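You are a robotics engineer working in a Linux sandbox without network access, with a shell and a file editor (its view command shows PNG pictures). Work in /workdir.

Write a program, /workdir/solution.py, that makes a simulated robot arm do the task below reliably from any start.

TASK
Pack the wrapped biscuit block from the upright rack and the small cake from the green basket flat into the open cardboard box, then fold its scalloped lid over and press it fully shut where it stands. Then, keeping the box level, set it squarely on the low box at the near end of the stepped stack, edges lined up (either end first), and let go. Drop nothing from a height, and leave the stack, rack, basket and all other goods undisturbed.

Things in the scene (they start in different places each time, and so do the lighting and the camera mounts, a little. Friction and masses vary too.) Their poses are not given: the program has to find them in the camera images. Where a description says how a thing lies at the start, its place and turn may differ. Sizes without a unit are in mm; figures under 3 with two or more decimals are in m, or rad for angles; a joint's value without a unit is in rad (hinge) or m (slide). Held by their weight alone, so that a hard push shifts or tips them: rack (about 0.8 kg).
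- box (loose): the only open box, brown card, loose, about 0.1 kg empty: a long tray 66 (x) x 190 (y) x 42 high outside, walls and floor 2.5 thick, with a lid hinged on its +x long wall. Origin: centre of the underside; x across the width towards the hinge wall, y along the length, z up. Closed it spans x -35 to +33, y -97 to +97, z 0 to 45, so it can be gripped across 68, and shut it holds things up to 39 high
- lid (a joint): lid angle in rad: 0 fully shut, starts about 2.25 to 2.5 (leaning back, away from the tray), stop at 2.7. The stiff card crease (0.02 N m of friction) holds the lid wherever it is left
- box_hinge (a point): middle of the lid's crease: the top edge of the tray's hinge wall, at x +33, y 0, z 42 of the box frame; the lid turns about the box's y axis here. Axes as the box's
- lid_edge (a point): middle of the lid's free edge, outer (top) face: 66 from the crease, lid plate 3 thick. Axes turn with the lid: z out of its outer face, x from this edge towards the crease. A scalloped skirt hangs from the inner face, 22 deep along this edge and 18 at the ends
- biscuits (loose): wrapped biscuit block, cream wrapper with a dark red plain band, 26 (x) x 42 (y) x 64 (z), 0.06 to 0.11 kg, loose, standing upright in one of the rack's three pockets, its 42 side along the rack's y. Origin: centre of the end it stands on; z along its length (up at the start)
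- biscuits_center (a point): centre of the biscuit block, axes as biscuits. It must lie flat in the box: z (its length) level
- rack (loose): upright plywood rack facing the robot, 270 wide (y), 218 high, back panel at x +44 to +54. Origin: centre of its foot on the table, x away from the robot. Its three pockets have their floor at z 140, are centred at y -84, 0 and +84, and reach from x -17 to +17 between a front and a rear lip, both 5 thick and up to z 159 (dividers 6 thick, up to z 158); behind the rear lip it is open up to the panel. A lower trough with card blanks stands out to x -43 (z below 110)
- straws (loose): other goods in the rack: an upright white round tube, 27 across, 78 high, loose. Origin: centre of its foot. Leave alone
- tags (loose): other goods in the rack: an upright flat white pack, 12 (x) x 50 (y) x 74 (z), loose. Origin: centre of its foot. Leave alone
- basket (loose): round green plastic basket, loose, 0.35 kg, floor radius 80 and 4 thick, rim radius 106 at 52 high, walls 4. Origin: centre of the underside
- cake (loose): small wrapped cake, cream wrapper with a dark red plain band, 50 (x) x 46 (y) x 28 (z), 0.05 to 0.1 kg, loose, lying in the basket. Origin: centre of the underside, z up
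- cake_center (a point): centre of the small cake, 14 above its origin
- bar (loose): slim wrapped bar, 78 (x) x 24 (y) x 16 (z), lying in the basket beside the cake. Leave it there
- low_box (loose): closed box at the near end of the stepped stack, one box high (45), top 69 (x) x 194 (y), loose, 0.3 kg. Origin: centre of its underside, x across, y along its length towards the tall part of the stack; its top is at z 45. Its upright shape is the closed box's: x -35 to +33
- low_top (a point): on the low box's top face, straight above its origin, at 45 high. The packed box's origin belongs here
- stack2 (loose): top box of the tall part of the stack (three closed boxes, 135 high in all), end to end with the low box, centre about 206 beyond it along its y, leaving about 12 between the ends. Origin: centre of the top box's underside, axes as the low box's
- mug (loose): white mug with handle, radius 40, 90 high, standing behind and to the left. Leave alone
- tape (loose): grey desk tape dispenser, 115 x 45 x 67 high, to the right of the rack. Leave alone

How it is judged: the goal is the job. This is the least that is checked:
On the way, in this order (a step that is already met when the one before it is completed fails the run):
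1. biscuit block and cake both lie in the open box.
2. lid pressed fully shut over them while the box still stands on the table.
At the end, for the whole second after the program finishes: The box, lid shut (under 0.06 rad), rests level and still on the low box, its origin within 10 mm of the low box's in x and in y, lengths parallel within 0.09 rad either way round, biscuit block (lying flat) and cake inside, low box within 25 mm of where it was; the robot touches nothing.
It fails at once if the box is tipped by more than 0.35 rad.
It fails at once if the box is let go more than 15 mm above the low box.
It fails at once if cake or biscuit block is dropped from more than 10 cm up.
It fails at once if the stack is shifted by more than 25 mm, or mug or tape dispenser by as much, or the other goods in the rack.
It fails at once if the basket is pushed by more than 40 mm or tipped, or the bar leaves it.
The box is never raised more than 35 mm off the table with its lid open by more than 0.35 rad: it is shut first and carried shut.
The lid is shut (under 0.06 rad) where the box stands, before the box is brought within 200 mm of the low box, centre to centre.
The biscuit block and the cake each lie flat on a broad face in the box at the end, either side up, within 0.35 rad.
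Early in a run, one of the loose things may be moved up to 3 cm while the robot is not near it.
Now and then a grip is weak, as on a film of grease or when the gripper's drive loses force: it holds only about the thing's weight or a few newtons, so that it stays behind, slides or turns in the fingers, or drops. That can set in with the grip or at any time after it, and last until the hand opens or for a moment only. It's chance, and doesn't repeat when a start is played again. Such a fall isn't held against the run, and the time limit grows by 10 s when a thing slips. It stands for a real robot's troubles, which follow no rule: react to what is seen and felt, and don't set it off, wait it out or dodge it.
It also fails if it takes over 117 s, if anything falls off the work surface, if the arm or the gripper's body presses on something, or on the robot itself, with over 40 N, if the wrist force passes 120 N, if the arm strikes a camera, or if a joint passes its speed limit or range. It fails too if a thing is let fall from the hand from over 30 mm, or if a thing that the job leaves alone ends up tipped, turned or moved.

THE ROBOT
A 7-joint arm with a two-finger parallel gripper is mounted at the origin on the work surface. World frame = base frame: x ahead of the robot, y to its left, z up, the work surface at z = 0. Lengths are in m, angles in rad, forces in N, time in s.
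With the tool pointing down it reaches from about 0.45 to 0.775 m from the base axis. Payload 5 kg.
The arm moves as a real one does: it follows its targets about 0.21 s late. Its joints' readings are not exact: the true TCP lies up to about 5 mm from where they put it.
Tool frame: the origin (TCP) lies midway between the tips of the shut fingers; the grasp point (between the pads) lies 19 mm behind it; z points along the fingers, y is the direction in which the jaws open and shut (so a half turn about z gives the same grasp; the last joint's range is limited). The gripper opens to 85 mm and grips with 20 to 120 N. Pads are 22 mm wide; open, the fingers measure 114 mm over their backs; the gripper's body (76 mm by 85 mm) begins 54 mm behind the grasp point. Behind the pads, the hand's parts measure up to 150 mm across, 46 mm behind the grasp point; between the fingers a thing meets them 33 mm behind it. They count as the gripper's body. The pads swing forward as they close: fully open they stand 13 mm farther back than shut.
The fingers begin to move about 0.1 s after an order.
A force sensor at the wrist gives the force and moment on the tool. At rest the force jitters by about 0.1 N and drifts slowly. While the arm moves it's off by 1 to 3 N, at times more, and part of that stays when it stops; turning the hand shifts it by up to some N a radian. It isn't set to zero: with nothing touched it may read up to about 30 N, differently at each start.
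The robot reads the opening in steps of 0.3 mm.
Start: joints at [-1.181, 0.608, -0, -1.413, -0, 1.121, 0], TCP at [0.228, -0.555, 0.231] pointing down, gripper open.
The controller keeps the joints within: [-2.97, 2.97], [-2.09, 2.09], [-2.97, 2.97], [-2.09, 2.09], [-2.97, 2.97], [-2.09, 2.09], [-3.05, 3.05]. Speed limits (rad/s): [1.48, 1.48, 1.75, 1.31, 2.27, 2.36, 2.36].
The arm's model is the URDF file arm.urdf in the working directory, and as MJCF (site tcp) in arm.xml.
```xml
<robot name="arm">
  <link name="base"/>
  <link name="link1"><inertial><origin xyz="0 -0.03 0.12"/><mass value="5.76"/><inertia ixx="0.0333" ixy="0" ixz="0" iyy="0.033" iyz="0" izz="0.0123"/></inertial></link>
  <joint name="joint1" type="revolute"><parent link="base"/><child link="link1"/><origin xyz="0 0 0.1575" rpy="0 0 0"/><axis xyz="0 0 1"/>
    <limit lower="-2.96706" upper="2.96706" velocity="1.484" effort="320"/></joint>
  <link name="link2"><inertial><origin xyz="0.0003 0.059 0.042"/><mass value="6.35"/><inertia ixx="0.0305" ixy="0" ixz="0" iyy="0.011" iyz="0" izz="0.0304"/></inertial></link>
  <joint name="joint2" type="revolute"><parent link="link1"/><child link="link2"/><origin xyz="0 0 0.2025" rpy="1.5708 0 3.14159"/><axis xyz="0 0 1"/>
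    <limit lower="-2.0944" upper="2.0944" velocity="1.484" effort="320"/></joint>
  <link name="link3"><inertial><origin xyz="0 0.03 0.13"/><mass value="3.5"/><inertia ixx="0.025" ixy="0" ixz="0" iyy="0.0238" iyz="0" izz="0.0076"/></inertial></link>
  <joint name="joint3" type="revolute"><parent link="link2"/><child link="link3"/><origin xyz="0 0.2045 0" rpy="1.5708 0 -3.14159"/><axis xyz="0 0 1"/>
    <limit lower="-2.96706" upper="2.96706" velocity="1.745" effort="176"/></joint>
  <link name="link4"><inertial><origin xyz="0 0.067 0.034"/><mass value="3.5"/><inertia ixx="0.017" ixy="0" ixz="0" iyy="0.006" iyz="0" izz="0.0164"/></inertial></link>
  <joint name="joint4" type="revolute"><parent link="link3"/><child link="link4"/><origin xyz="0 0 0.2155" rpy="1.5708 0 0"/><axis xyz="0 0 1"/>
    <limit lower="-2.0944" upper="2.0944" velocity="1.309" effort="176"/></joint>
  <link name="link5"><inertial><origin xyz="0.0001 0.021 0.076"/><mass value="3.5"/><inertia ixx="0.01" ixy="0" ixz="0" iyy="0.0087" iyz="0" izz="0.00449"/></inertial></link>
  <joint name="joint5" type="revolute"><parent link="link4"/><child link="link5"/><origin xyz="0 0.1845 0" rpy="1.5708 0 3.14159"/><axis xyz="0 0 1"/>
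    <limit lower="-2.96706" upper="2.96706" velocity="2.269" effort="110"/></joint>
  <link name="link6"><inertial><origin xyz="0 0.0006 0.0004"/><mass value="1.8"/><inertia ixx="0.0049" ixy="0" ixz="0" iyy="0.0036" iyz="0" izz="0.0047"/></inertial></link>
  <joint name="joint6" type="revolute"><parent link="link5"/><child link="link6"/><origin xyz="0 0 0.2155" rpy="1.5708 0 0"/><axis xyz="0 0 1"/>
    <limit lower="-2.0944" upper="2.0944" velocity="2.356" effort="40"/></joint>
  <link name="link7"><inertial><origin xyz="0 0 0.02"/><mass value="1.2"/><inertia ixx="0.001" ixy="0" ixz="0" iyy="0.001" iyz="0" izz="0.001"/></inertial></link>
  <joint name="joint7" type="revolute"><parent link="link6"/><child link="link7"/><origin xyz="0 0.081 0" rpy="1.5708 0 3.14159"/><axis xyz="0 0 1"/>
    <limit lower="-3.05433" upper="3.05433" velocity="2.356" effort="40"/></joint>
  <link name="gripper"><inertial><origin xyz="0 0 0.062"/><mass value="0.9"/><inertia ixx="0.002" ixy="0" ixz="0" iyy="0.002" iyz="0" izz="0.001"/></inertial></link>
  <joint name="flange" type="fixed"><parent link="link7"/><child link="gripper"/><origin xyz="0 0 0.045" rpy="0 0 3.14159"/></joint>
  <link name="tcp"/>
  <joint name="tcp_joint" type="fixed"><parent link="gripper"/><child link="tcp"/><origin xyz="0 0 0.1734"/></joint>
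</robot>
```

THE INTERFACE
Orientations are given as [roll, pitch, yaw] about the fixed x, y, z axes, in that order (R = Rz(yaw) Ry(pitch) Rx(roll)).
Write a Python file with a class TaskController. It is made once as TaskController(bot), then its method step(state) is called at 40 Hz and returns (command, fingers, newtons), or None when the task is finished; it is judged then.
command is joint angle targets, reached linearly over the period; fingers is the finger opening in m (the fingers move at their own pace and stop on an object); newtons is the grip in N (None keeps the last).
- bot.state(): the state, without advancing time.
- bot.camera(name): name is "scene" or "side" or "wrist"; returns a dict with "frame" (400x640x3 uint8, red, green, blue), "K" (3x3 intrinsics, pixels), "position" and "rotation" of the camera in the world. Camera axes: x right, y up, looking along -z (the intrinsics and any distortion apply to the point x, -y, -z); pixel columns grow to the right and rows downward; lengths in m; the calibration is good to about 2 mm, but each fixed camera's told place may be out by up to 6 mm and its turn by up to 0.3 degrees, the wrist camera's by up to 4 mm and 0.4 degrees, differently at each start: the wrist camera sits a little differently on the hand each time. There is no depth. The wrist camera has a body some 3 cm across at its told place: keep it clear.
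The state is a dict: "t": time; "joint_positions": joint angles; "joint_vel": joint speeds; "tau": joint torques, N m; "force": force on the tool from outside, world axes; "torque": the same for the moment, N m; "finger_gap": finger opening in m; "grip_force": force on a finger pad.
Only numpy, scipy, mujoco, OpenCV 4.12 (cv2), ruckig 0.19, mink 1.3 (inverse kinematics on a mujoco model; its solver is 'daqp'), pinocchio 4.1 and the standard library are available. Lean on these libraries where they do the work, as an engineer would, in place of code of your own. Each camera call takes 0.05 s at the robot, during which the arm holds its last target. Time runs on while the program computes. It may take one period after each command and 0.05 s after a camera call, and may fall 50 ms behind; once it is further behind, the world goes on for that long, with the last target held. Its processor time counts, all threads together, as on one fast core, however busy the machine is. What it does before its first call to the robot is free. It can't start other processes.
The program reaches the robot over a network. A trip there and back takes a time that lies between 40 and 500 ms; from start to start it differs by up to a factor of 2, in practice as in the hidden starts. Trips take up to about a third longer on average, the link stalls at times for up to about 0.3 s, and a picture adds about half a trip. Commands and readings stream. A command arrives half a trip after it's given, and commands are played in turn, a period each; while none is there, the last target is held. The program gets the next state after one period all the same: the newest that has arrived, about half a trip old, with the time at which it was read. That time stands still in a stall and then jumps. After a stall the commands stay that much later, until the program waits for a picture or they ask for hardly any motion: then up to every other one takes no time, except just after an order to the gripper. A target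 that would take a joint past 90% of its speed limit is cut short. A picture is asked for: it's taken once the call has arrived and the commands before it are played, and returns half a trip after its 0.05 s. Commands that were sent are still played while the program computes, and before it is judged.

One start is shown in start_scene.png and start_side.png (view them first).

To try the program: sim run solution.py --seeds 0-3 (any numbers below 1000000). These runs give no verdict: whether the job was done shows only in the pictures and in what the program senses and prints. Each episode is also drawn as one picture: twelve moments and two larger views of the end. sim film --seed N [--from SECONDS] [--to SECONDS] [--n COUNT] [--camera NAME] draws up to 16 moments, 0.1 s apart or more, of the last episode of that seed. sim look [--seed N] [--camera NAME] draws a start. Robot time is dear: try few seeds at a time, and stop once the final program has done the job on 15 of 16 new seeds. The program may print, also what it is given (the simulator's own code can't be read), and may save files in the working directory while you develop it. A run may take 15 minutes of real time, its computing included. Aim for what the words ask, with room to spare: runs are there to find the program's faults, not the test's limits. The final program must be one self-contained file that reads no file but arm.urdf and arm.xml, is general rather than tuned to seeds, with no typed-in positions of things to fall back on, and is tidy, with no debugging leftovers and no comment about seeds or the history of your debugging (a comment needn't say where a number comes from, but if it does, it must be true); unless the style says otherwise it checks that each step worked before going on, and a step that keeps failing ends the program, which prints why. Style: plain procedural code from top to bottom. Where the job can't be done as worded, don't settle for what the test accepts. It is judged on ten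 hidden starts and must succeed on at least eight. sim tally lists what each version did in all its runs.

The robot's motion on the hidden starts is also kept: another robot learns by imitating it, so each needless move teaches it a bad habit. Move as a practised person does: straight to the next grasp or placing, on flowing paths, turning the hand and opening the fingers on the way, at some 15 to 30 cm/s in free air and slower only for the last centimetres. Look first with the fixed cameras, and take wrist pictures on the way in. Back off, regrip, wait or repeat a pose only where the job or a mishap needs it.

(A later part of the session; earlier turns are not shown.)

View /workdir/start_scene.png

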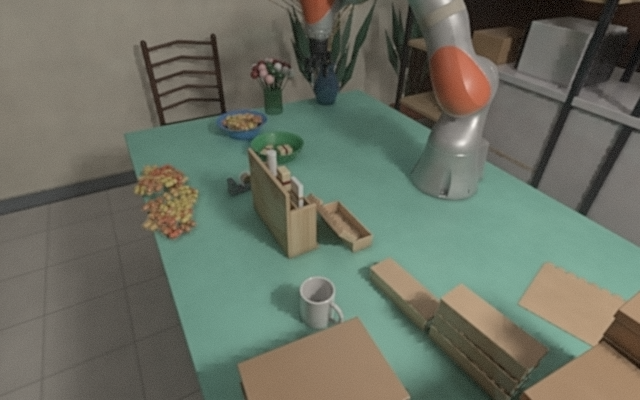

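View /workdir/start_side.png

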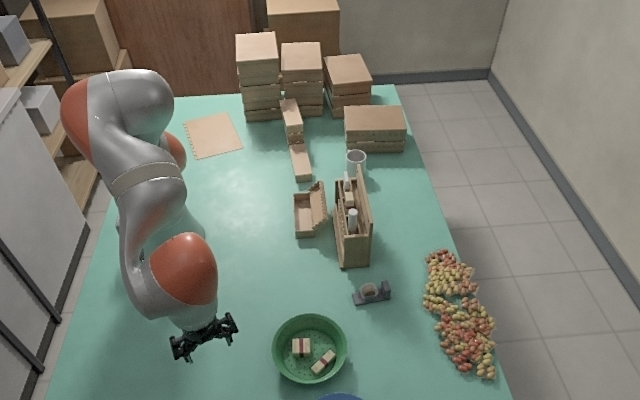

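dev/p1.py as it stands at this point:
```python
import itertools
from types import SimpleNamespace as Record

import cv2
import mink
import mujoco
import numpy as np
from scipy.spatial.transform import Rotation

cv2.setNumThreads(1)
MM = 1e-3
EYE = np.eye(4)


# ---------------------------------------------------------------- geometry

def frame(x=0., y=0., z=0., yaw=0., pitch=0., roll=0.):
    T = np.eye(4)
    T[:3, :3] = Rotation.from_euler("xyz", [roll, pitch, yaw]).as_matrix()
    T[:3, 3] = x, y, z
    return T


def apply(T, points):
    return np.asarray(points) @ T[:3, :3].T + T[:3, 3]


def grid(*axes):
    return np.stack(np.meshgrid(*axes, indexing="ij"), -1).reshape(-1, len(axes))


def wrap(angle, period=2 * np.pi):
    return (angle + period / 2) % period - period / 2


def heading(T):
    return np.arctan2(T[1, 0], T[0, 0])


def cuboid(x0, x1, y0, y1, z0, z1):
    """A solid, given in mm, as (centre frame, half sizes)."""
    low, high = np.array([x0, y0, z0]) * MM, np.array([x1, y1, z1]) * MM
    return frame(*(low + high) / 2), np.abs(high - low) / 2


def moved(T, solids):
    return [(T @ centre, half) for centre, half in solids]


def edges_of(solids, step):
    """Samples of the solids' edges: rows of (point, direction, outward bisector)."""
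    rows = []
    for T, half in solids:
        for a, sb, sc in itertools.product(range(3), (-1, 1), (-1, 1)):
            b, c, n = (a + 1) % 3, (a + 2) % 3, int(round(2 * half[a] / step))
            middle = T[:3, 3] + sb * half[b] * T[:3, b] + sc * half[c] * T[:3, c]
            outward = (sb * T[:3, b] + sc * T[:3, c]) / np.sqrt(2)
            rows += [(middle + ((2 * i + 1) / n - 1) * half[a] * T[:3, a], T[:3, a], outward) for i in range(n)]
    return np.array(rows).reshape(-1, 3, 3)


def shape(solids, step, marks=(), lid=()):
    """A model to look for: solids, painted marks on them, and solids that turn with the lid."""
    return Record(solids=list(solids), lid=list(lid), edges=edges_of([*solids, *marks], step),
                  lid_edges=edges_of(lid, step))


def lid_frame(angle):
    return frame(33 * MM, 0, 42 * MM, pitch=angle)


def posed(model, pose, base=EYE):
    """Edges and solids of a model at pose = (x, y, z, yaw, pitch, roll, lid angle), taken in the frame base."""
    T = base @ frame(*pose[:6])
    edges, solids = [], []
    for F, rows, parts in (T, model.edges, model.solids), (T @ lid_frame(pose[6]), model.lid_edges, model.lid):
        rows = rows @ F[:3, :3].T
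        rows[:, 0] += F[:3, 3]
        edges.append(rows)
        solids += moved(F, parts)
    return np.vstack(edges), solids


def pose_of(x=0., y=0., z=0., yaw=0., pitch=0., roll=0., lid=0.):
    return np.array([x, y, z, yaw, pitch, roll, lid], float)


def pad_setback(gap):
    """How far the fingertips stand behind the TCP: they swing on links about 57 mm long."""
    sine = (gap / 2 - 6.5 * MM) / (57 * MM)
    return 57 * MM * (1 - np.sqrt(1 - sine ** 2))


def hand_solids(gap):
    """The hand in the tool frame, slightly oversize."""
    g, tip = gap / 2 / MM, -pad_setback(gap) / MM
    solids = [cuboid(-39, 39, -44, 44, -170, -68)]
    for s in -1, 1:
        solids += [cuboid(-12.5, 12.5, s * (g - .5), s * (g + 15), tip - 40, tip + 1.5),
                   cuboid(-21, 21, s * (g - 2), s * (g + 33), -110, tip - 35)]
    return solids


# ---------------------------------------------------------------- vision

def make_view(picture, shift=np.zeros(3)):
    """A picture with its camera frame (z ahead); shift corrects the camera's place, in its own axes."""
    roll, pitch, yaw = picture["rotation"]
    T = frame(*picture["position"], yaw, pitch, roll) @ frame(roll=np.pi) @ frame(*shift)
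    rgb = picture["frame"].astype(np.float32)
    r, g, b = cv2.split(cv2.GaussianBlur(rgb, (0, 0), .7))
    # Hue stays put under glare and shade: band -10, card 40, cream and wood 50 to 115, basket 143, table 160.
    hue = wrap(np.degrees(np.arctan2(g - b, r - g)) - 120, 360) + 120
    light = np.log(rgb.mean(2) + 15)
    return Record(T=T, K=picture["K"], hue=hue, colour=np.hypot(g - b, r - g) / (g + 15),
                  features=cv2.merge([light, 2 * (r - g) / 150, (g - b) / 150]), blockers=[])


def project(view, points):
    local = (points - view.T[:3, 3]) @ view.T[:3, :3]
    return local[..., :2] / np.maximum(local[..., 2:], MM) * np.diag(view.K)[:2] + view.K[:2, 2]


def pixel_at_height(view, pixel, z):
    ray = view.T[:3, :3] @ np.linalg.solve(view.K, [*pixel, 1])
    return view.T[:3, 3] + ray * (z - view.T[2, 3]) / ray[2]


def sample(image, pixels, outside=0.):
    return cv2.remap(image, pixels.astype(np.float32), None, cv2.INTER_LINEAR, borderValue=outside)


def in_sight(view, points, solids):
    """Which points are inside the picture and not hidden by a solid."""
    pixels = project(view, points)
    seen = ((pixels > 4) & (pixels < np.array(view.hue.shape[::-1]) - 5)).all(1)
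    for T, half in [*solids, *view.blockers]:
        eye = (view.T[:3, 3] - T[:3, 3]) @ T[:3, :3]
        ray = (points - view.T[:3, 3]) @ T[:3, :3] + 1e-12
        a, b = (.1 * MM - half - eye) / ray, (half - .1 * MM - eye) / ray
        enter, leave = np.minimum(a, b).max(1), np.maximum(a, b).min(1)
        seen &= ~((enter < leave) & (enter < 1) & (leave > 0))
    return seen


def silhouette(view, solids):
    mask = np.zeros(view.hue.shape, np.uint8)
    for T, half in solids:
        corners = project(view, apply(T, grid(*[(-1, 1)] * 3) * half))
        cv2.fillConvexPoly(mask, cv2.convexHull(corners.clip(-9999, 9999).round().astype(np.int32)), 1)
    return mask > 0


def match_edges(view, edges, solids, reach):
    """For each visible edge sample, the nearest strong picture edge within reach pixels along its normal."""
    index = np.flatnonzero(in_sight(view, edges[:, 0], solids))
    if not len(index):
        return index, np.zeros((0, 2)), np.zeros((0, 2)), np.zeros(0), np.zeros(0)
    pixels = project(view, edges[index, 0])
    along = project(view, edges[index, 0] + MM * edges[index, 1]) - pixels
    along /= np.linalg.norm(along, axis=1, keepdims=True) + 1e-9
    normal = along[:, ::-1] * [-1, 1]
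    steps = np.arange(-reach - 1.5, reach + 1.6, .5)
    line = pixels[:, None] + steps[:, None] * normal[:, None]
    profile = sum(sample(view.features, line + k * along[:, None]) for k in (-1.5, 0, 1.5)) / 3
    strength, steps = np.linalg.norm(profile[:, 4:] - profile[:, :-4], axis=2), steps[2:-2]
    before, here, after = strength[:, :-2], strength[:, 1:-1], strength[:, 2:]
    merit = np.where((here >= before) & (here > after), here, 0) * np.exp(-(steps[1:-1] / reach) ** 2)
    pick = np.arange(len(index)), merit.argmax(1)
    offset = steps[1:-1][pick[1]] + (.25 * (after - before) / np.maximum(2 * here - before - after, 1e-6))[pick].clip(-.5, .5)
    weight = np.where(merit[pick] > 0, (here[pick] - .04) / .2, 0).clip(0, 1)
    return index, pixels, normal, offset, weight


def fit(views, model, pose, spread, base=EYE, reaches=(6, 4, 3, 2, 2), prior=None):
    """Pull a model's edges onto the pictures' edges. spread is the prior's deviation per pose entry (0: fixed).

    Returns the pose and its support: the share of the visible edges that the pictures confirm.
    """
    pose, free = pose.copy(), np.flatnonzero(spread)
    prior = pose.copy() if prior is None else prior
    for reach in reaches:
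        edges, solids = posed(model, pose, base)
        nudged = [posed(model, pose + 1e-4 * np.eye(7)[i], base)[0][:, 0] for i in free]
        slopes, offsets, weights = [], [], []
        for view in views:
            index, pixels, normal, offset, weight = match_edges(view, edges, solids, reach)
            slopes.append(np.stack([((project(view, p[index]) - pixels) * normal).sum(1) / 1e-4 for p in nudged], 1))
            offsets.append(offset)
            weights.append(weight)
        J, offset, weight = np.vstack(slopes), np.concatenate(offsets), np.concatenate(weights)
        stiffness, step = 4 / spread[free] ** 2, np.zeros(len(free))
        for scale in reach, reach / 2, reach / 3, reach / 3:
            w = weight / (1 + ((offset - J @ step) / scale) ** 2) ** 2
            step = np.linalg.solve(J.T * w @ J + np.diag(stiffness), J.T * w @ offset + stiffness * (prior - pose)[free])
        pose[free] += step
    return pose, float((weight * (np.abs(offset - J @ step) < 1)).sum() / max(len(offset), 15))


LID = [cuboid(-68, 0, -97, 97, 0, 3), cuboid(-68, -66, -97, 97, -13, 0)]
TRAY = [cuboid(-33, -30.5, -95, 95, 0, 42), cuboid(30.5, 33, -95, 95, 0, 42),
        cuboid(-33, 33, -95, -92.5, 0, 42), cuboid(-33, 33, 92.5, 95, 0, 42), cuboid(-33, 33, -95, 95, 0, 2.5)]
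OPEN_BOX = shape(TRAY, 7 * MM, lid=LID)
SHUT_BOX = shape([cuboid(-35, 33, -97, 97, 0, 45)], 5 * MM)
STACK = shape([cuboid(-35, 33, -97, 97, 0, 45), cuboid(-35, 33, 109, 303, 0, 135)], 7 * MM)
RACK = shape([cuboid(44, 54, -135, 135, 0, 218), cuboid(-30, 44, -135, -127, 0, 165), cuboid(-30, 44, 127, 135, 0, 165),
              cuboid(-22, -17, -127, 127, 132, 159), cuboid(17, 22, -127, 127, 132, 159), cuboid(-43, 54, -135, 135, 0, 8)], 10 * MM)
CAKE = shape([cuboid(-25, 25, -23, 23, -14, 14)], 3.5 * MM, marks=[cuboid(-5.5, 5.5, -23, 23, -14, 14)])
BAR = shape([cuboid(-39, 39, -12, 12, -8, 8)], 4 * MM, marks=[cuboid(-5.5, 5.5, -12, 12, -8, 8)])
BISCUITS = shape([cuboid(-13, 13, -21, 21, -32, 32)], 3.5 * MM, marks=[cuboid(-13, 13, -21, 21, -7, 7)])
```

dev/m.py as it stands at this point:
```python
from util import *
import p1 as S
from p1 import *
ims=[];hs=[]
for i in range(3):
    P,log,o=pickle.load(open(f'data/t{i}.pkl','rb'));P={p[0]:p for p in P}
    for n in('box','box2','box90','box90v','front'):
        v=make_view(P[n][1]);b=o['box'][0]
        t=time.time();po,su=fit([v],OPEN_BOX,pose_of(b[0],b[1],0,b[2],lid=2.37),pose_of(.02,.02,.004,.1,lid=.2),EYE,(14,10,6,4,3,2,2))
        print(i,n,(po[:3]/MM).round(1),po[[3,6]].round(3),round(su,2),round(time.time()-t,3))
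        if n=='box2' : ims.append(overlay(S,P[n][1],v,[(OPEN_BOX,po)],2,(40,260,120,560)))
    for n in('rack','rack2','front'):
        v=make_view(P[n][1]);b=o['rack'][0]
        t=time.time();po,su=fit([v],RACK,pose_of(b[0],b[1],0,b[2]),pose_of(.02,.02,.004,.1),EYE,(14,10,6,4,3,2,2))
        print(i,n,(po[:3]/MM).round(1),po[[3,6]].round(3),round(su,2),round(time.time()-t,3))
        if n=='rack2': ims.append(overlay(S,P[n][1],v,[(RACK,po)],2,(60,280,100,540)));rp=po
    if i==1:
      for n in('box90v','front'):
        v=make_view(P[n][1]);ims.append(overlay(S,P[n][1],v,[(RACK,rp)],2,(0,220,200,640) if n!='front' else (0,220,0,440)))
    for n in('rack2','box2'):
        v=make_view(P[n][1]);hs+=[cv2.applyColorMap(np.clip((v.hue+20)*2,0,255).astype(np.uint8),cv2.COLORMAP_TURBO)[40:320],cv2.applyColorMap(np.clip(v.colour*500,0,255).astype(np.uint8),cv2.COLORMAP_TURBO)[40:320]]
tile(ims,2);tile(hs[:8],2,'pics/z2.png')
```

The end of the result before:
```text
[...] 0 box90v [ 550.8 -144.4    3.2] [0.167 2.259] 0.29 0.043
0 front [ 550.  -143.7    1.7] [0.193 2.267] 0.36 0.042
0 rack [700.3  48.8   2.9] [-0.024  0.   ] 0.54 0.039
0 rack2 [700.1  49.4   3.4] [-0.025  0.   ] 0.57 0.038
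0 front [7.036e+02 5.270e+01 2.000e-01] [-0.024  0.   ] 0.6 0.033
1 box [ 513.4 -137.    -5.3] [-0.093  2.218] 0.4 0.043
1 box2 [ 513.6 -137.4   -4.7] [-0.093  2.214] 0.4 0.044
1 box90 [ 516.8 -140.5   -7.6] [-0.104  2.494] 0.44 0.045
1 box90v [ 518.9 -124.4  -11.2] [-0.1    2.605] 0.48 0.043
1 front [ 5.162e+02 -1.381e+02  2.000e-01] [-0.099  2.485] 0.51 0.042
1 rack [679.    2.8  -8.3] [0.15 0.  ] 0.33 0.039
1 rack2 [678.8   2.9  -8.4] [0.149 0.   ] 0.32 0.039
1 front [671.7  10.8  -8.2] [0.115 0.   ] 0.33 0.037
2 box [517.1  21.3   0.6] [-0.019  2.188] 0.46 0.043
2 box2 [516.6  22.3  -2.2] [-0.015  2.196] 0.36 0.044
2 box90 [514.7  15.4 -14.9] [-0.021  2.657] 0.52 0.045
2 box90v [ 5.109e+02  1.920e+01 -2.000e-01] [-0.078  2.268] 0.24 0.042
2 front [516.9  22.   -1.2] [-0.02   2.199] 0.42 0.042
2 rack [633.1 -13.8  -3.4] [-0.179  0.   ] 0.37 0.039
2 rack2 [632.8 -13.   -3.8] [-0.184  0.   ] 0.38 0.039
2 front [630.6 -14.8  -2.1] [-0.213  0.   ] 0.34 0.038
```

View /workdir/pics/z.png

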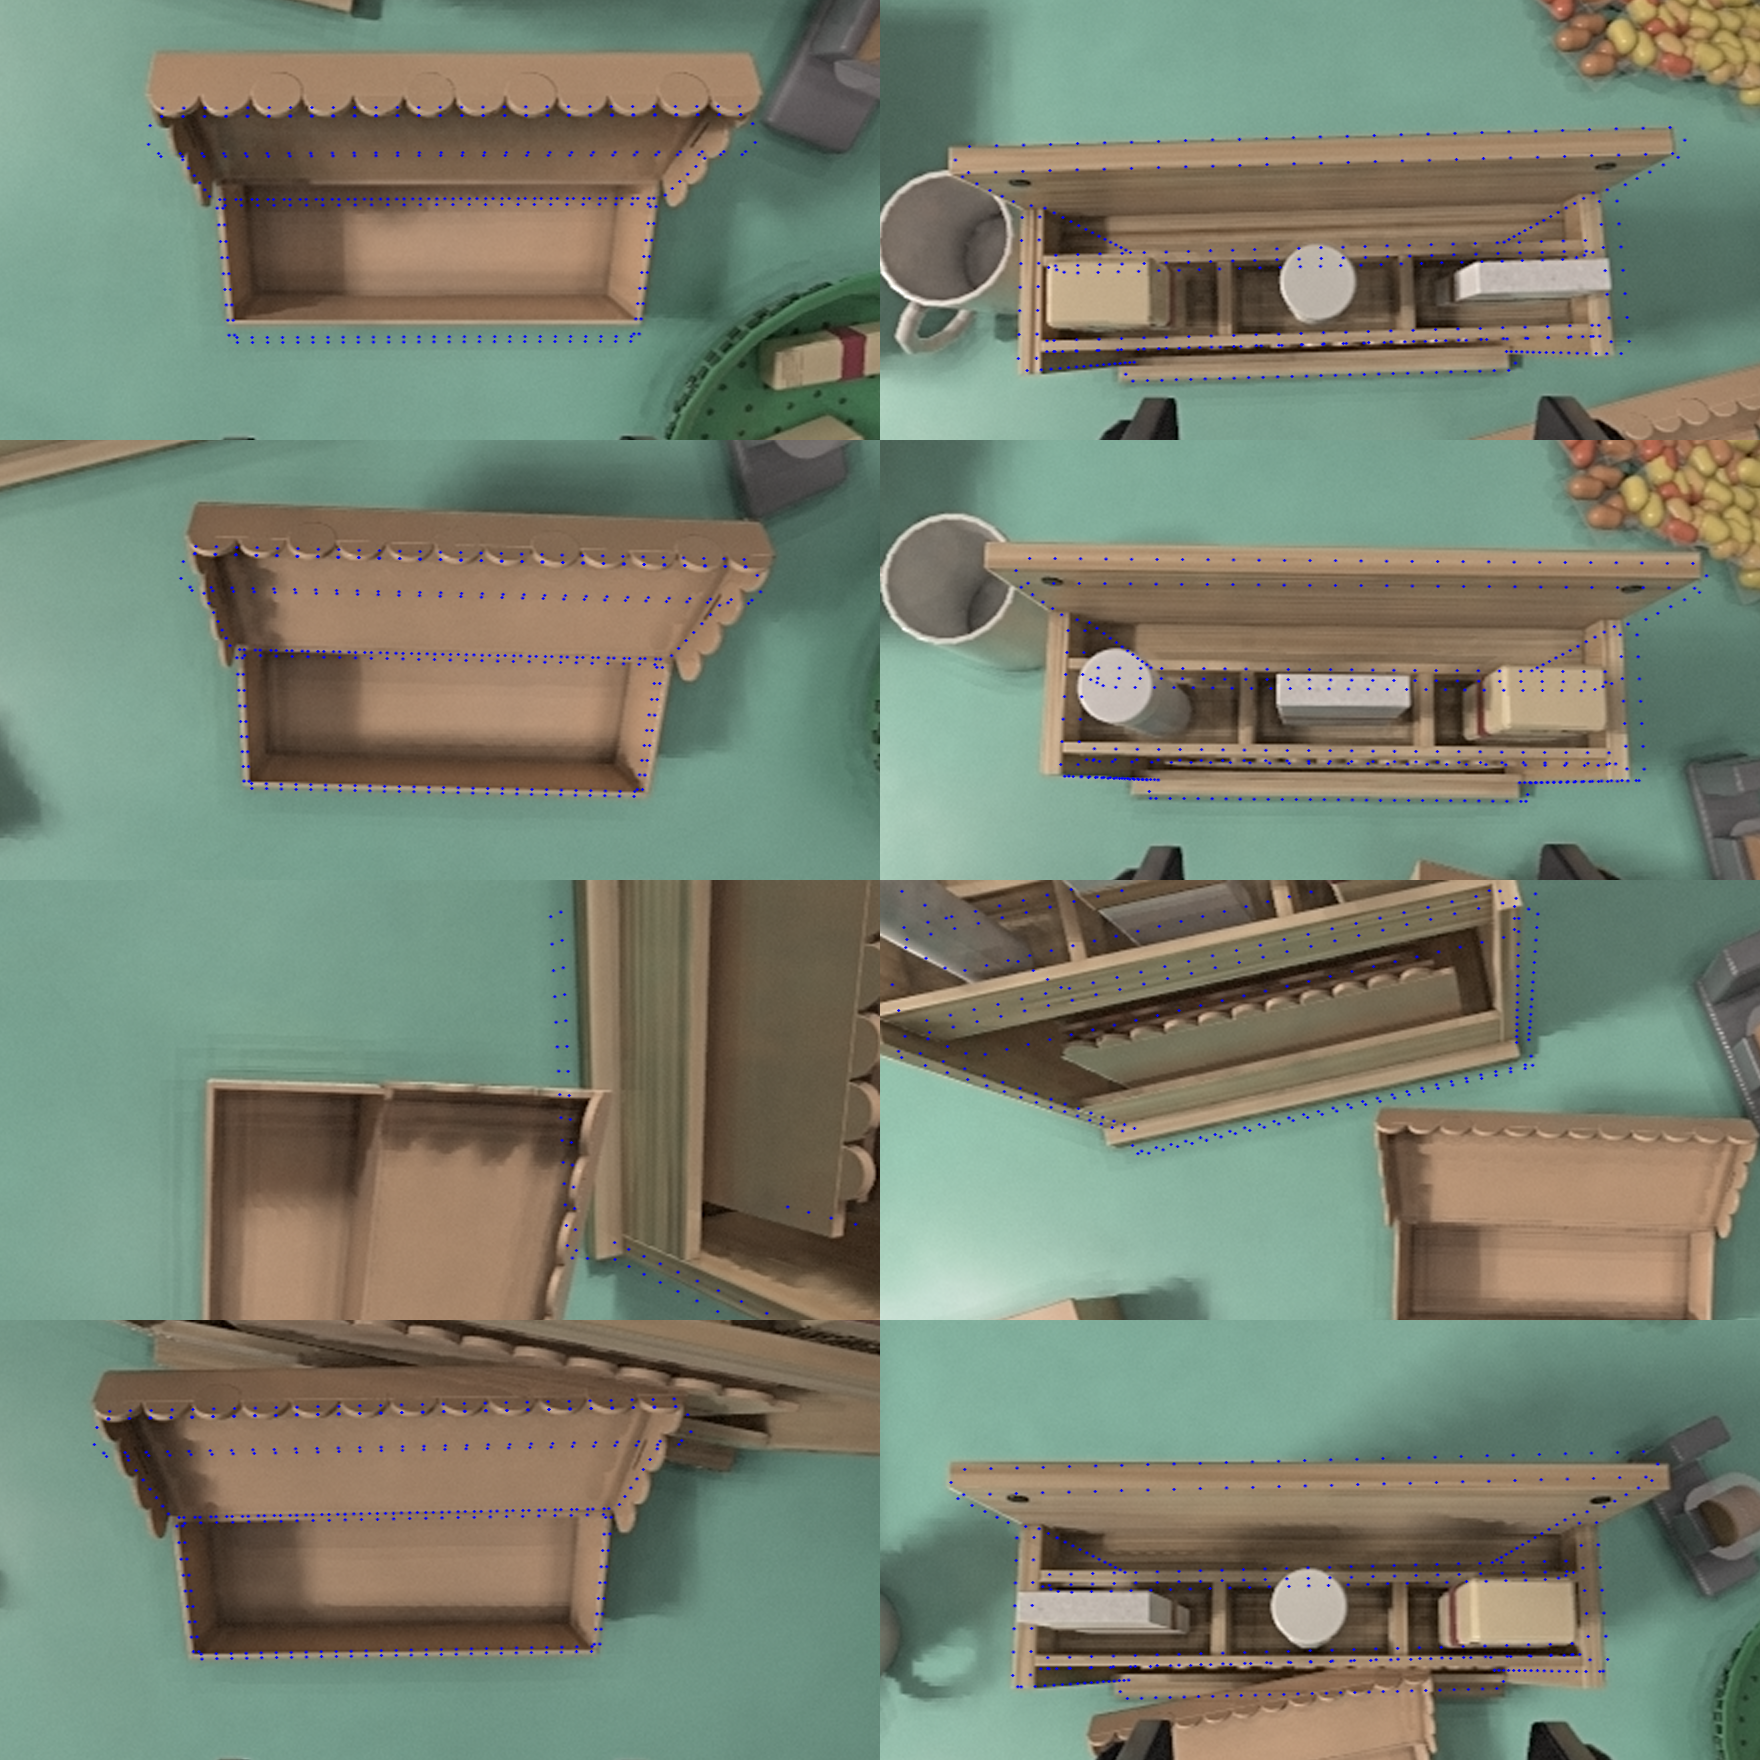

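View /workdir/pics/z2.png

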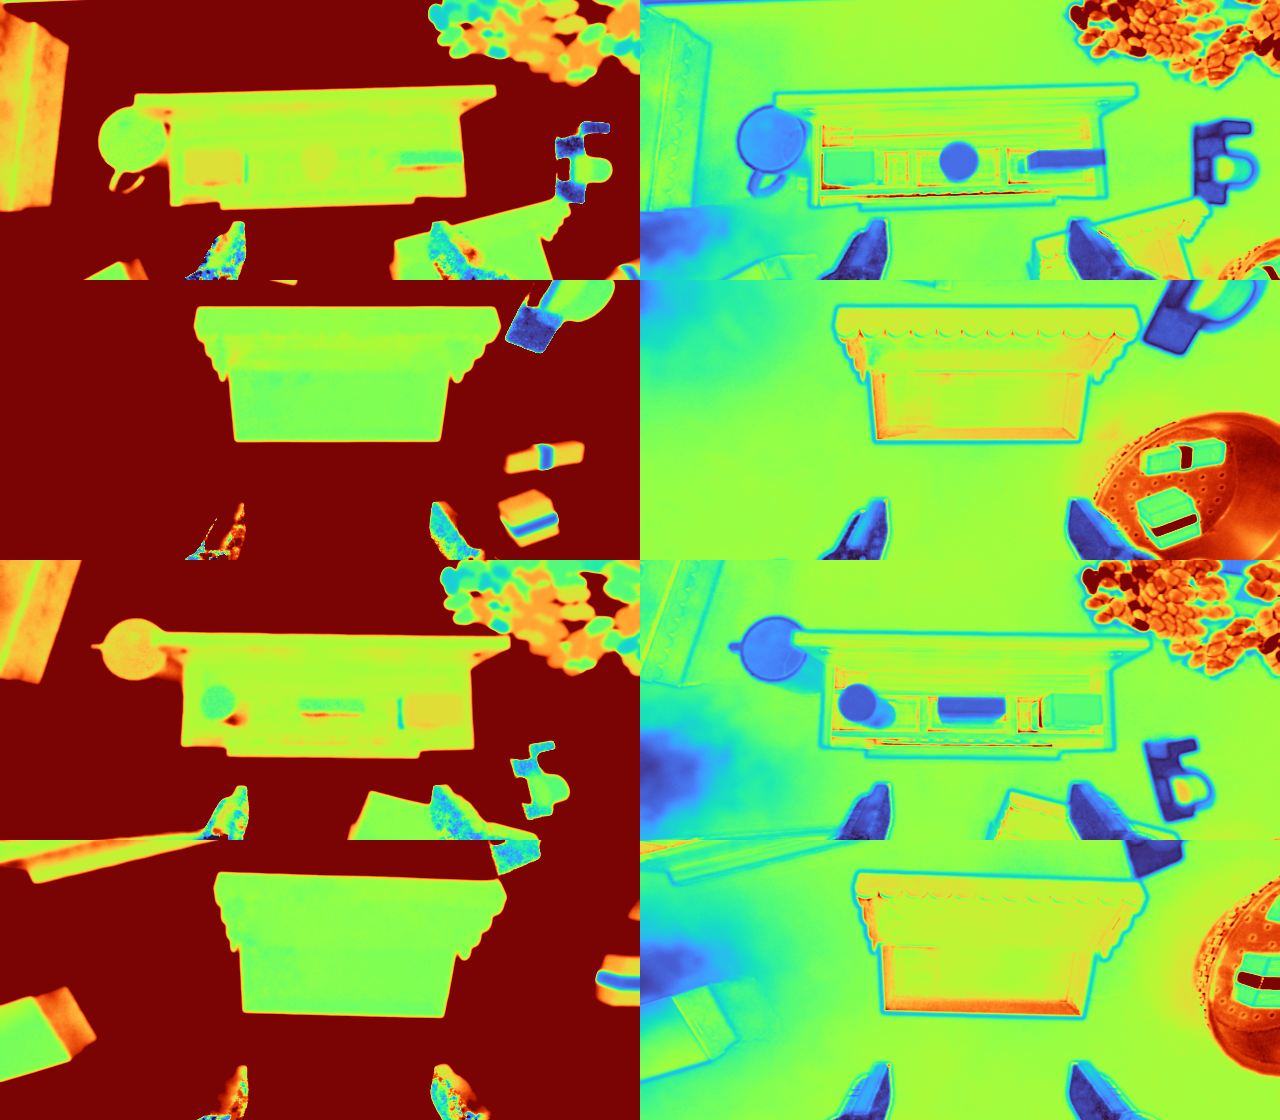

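```bash
cd /workdir; python - <<'E'
s=open('dev/p1.py').read()
a=s.index("def in_sight");b=s.index("def silhouette")
s=s[:a]+'''def covered(view, points, solids, depth=1.):
    """Which lines of sight meet a solid before depth times the distance to their point."""
    hit = np.zeros(len(points), bool)
    for T, half in solids:
        eye = (view.T[:3, 3] - T[:3, 3]) @ T[:3, :3]
        ray = (points - view.T[:3, 3]) @ T[:3, :3] + 1e-12
        a, b = (.1 * MM - half - eye) / ray, (half - .1 * MM - eye) / ray
        enter, leave = np.minimum(a, b).max(1), np.maximum(a, b).min(1)
        hit |= (enter < leave) & (enter < depth) & (leave > 0)
    return hit


def in_sight(view, points, solids=()):
    pixels = project(view, points)
    inside = ((pixels > 4) & (pixels < np.array(view.hue.shape[::-1]) - 5)).all(1)
    return inside & ~covered(view, points, [*solids, *view.blockers])


'''+s[b:]
a=s.index("def match_edges");b=s.index("    before, here, after")
s=s[:a]+'''def match_edges(view, edges, solids, reach, outline):
    """For each visible edge sample, the nearest strong picture edge within reach pixels along its normal.

    With outline set, only the model's outline counts, and only where it stands warm against green.
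    """
    seen = in_sight(view, edges[:, 0], solids)
    if outline:
        seen &= ~covered(view, edges[:, 0] + MM * edges[:, 2], solids, np.inf)
    index = np.flatnonzero(seen)
    if not len(index):
        return index, np.zeros((0, 2)), np.zeros((0, 2)), np.zeros(0), np.zeros(0)
    points = edges[index, 0]
    pixels = project(view, points)
    along = project(view, points + MM * edges[index, 1]) - pixels
    along /= np.linalg.norm(along, axis=1, keepdims=True) + 1e-9
    normal = along[:, ::-1] * [-1, 1]
    normal *= np.sign(((project(view, points + MM * edges[index, 2]) - pixels) * normal).sum(1, keepdims=True))
    steps = np.arange(-reach - 1.5, reach + 1.6, .5)
    line = pixels[:, None] + steps[:, None] * normal[:, None]
    profile = sum(sample(view.features, line + k * along[:, None]) for k in (-1.5, 0, 1.5)) / 3
    change, steps = profile[:, 4:] - profile[:, :-4], steps[2:-2]
    if outline:
        green = sample(view.hue, line[:, 2:-2] + 3 * normal[:, None]) > 125
        strength = np.maximum(-change[..., 1], 0) * green
    else:
        strength = np.linalg.norm(change, axis=2)
'''+s[b:]
s=s.replace("reaches=(6, 4, 3, 2, 2), prior=None)","reaches=(6, 4, 3, 2, 2), outline=False, prior=None)").replace("match_edges(view, edges, solids, reach)\n","match_edges(view, edges, solids, reach, outline)\n")
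s=s.replace("def shape(solids, step, marks=(), lid=()):","def shape(solids, step, marks=(), lid=(), skirts=()):").replace("lid=list(lid),","lid=[*lid, *skirts],")
s=s.replace("LID = [cuboid(-68, 0, -97, 97, 0, 3), cuboid(-68, -66, -97, 97, -13, 0)]","LID = [cuboid(-68, 0, -97, 97, 0, 3)]\nSKIRTS = [cuboid(-68, -66, -97, 97, -22, 0), cuboid(-68, 0, -97, -95, -18, 0), cuboid(-68, 0, 95, 97, -18, 0)]").replace("lid=LID)","lid=LID, skirts=SKIRTS)")
open('dev/p1.py','w').write(s)
s=open('dev/m.py').read()
s=s.replace("(14,10,6,4,3,2,2))","(24,16,10,6,4,3,2),True);p2,s2=fit([v],M,po,SP,EYE,(2,2))").replace("round(time.time()-t,3))","round(time.time()-t,3),((p2-po)[:3]/MM).round(1),round(s2,2))")
s=s.replace("b=o['box'][0]","b=o['box'][0];M=OPEN_BOX;SP=pose_of(.02,.02,.004,.1,lid=.2)").replace("b=o['rack'][0]","b=o['rack'][0];M=RACK;SP=pose_of(.02,.02,.004,.1)")
open('dev/m.py','w').write(s)
E
python dev/m.py
```

View /workdir/pics/z.png

```text
0 box [ 563.7 -139.3    1.7] [0.192 2.266] 0.97 0.079 [-0.  -0.  -0.4] 0.72
0 box2 [ 563.6 -139.2    1.6] [0.192 2.266] 0.97 0.09 [-0.1 -0.  -0.3] 0.68
0 box90 [ 562.3 -141.8    1.2] [0.19  2.286] 0.83 0.096 [0.2 0.  0. ] 0.69
0 box90v [ 562.5 -141.7    1.5] [0.192 2.288] 0.75 0.085 [ 0.2  0.1 -0.2] 0.62
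0 front [ 563.3 -138.7    1.3] [0.193 2.279] 0.94 0.084 [0.5 0.1 0.1] 0.56
0 rack [700.3  55.8   2.6] [-0.026  0.   ] 0.59 0.085 [0.1 0.9 0.4] 0.54
0 rack2 [700.3  55.9   2.5] [-0.026  0.   ] 0.58 0.078 [-0.1  0.9  1. ] 0.59
0 front [7.041e+02 5.140e+01 2.000e-01] [-0.026  0.   ] 0.43 0.073 [-0.4  1.  -0.2] 0.61
1 box [ 516. -139.    1.] [-0.101  2.445] 0.96 0.056 [-0.1  0.1 -0.3] 0.56
1 box2 [ 515.9 -139.     1. ] [-0.101  2.446] 0.95 0.061 [-0.1  0.  -0.4] 0.57
1 box90 [ 516.7 -142.9    1.3] [-0.105  2.499] 0.8 0.069 [ 0.2 -0.1 -0.4] 0.68
1 box90v [ 517.3 -143.2    0.8] [-0.102  2.523] 0.78 0.063 [ 0.2  0.2 -0.4] 0.65
1 front [ 516.  -138.2    0.6] [-0.1    2.448] 0.97 0.06 [ 0.1  0.  -0.7] 0.66
1 rack [677.2  15.9   4.3] [0.144 0.   ] 0.58 0.05 [ 0.8 -0.3 -1.5] 0.55
1 rack2 [677.1  16.1   4.5] [0.145 0.   ] 0.57 0.05 [ 0.9 -0.4 -1.7] 0.54
1 front [681.1  10.    0.7] [0.166 0.   ] 0.56 0.046 [-0.2  0.8  0.5] 0.61
2 box [517.   23.8   1. ] [-0.022  2.448] 0.63 0.055 [ 0.2  0.  -0. ] 0.66
2 box2 [516.9  23.6   0.9] [-0.023  2.447] 0.63 0.07 [ 0.1  0.  -0.1] 0.61
2 box90 [5.155e+02 1.920e+01 2.000e-01] [-0.02   2.413] 0.7 0.059 [0.3 0.4 0.4] 0.61
2 box90v [5.157e+02 1.980e+01 4.000e-01] [-0.024  2.37 ] 0.6 0.054 [0.3 0.1 0.5] 0.53
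2 front [516.8  23.9   0.8] [-0.024  2.432] 0.6 0.057 [ 0.2  0.3 -0.6] 0.55
2 rack [628.3 -15.1   5.4] [-0.213  0.   ] 0.52 0.05 [ 0.8 -0.5 -2.1] 0.54
2 rack2 [627.9 -16.8   5.3] [-0.213  0.   ] 0.56 0.05 [ 1.3  0.8 -2.4] 0.49
2 front [627.7 -13.4  -5.1] [-0.211  0.   ] 0.46 0.049 [ 0.4 -1.  -2.3] 0.39
```

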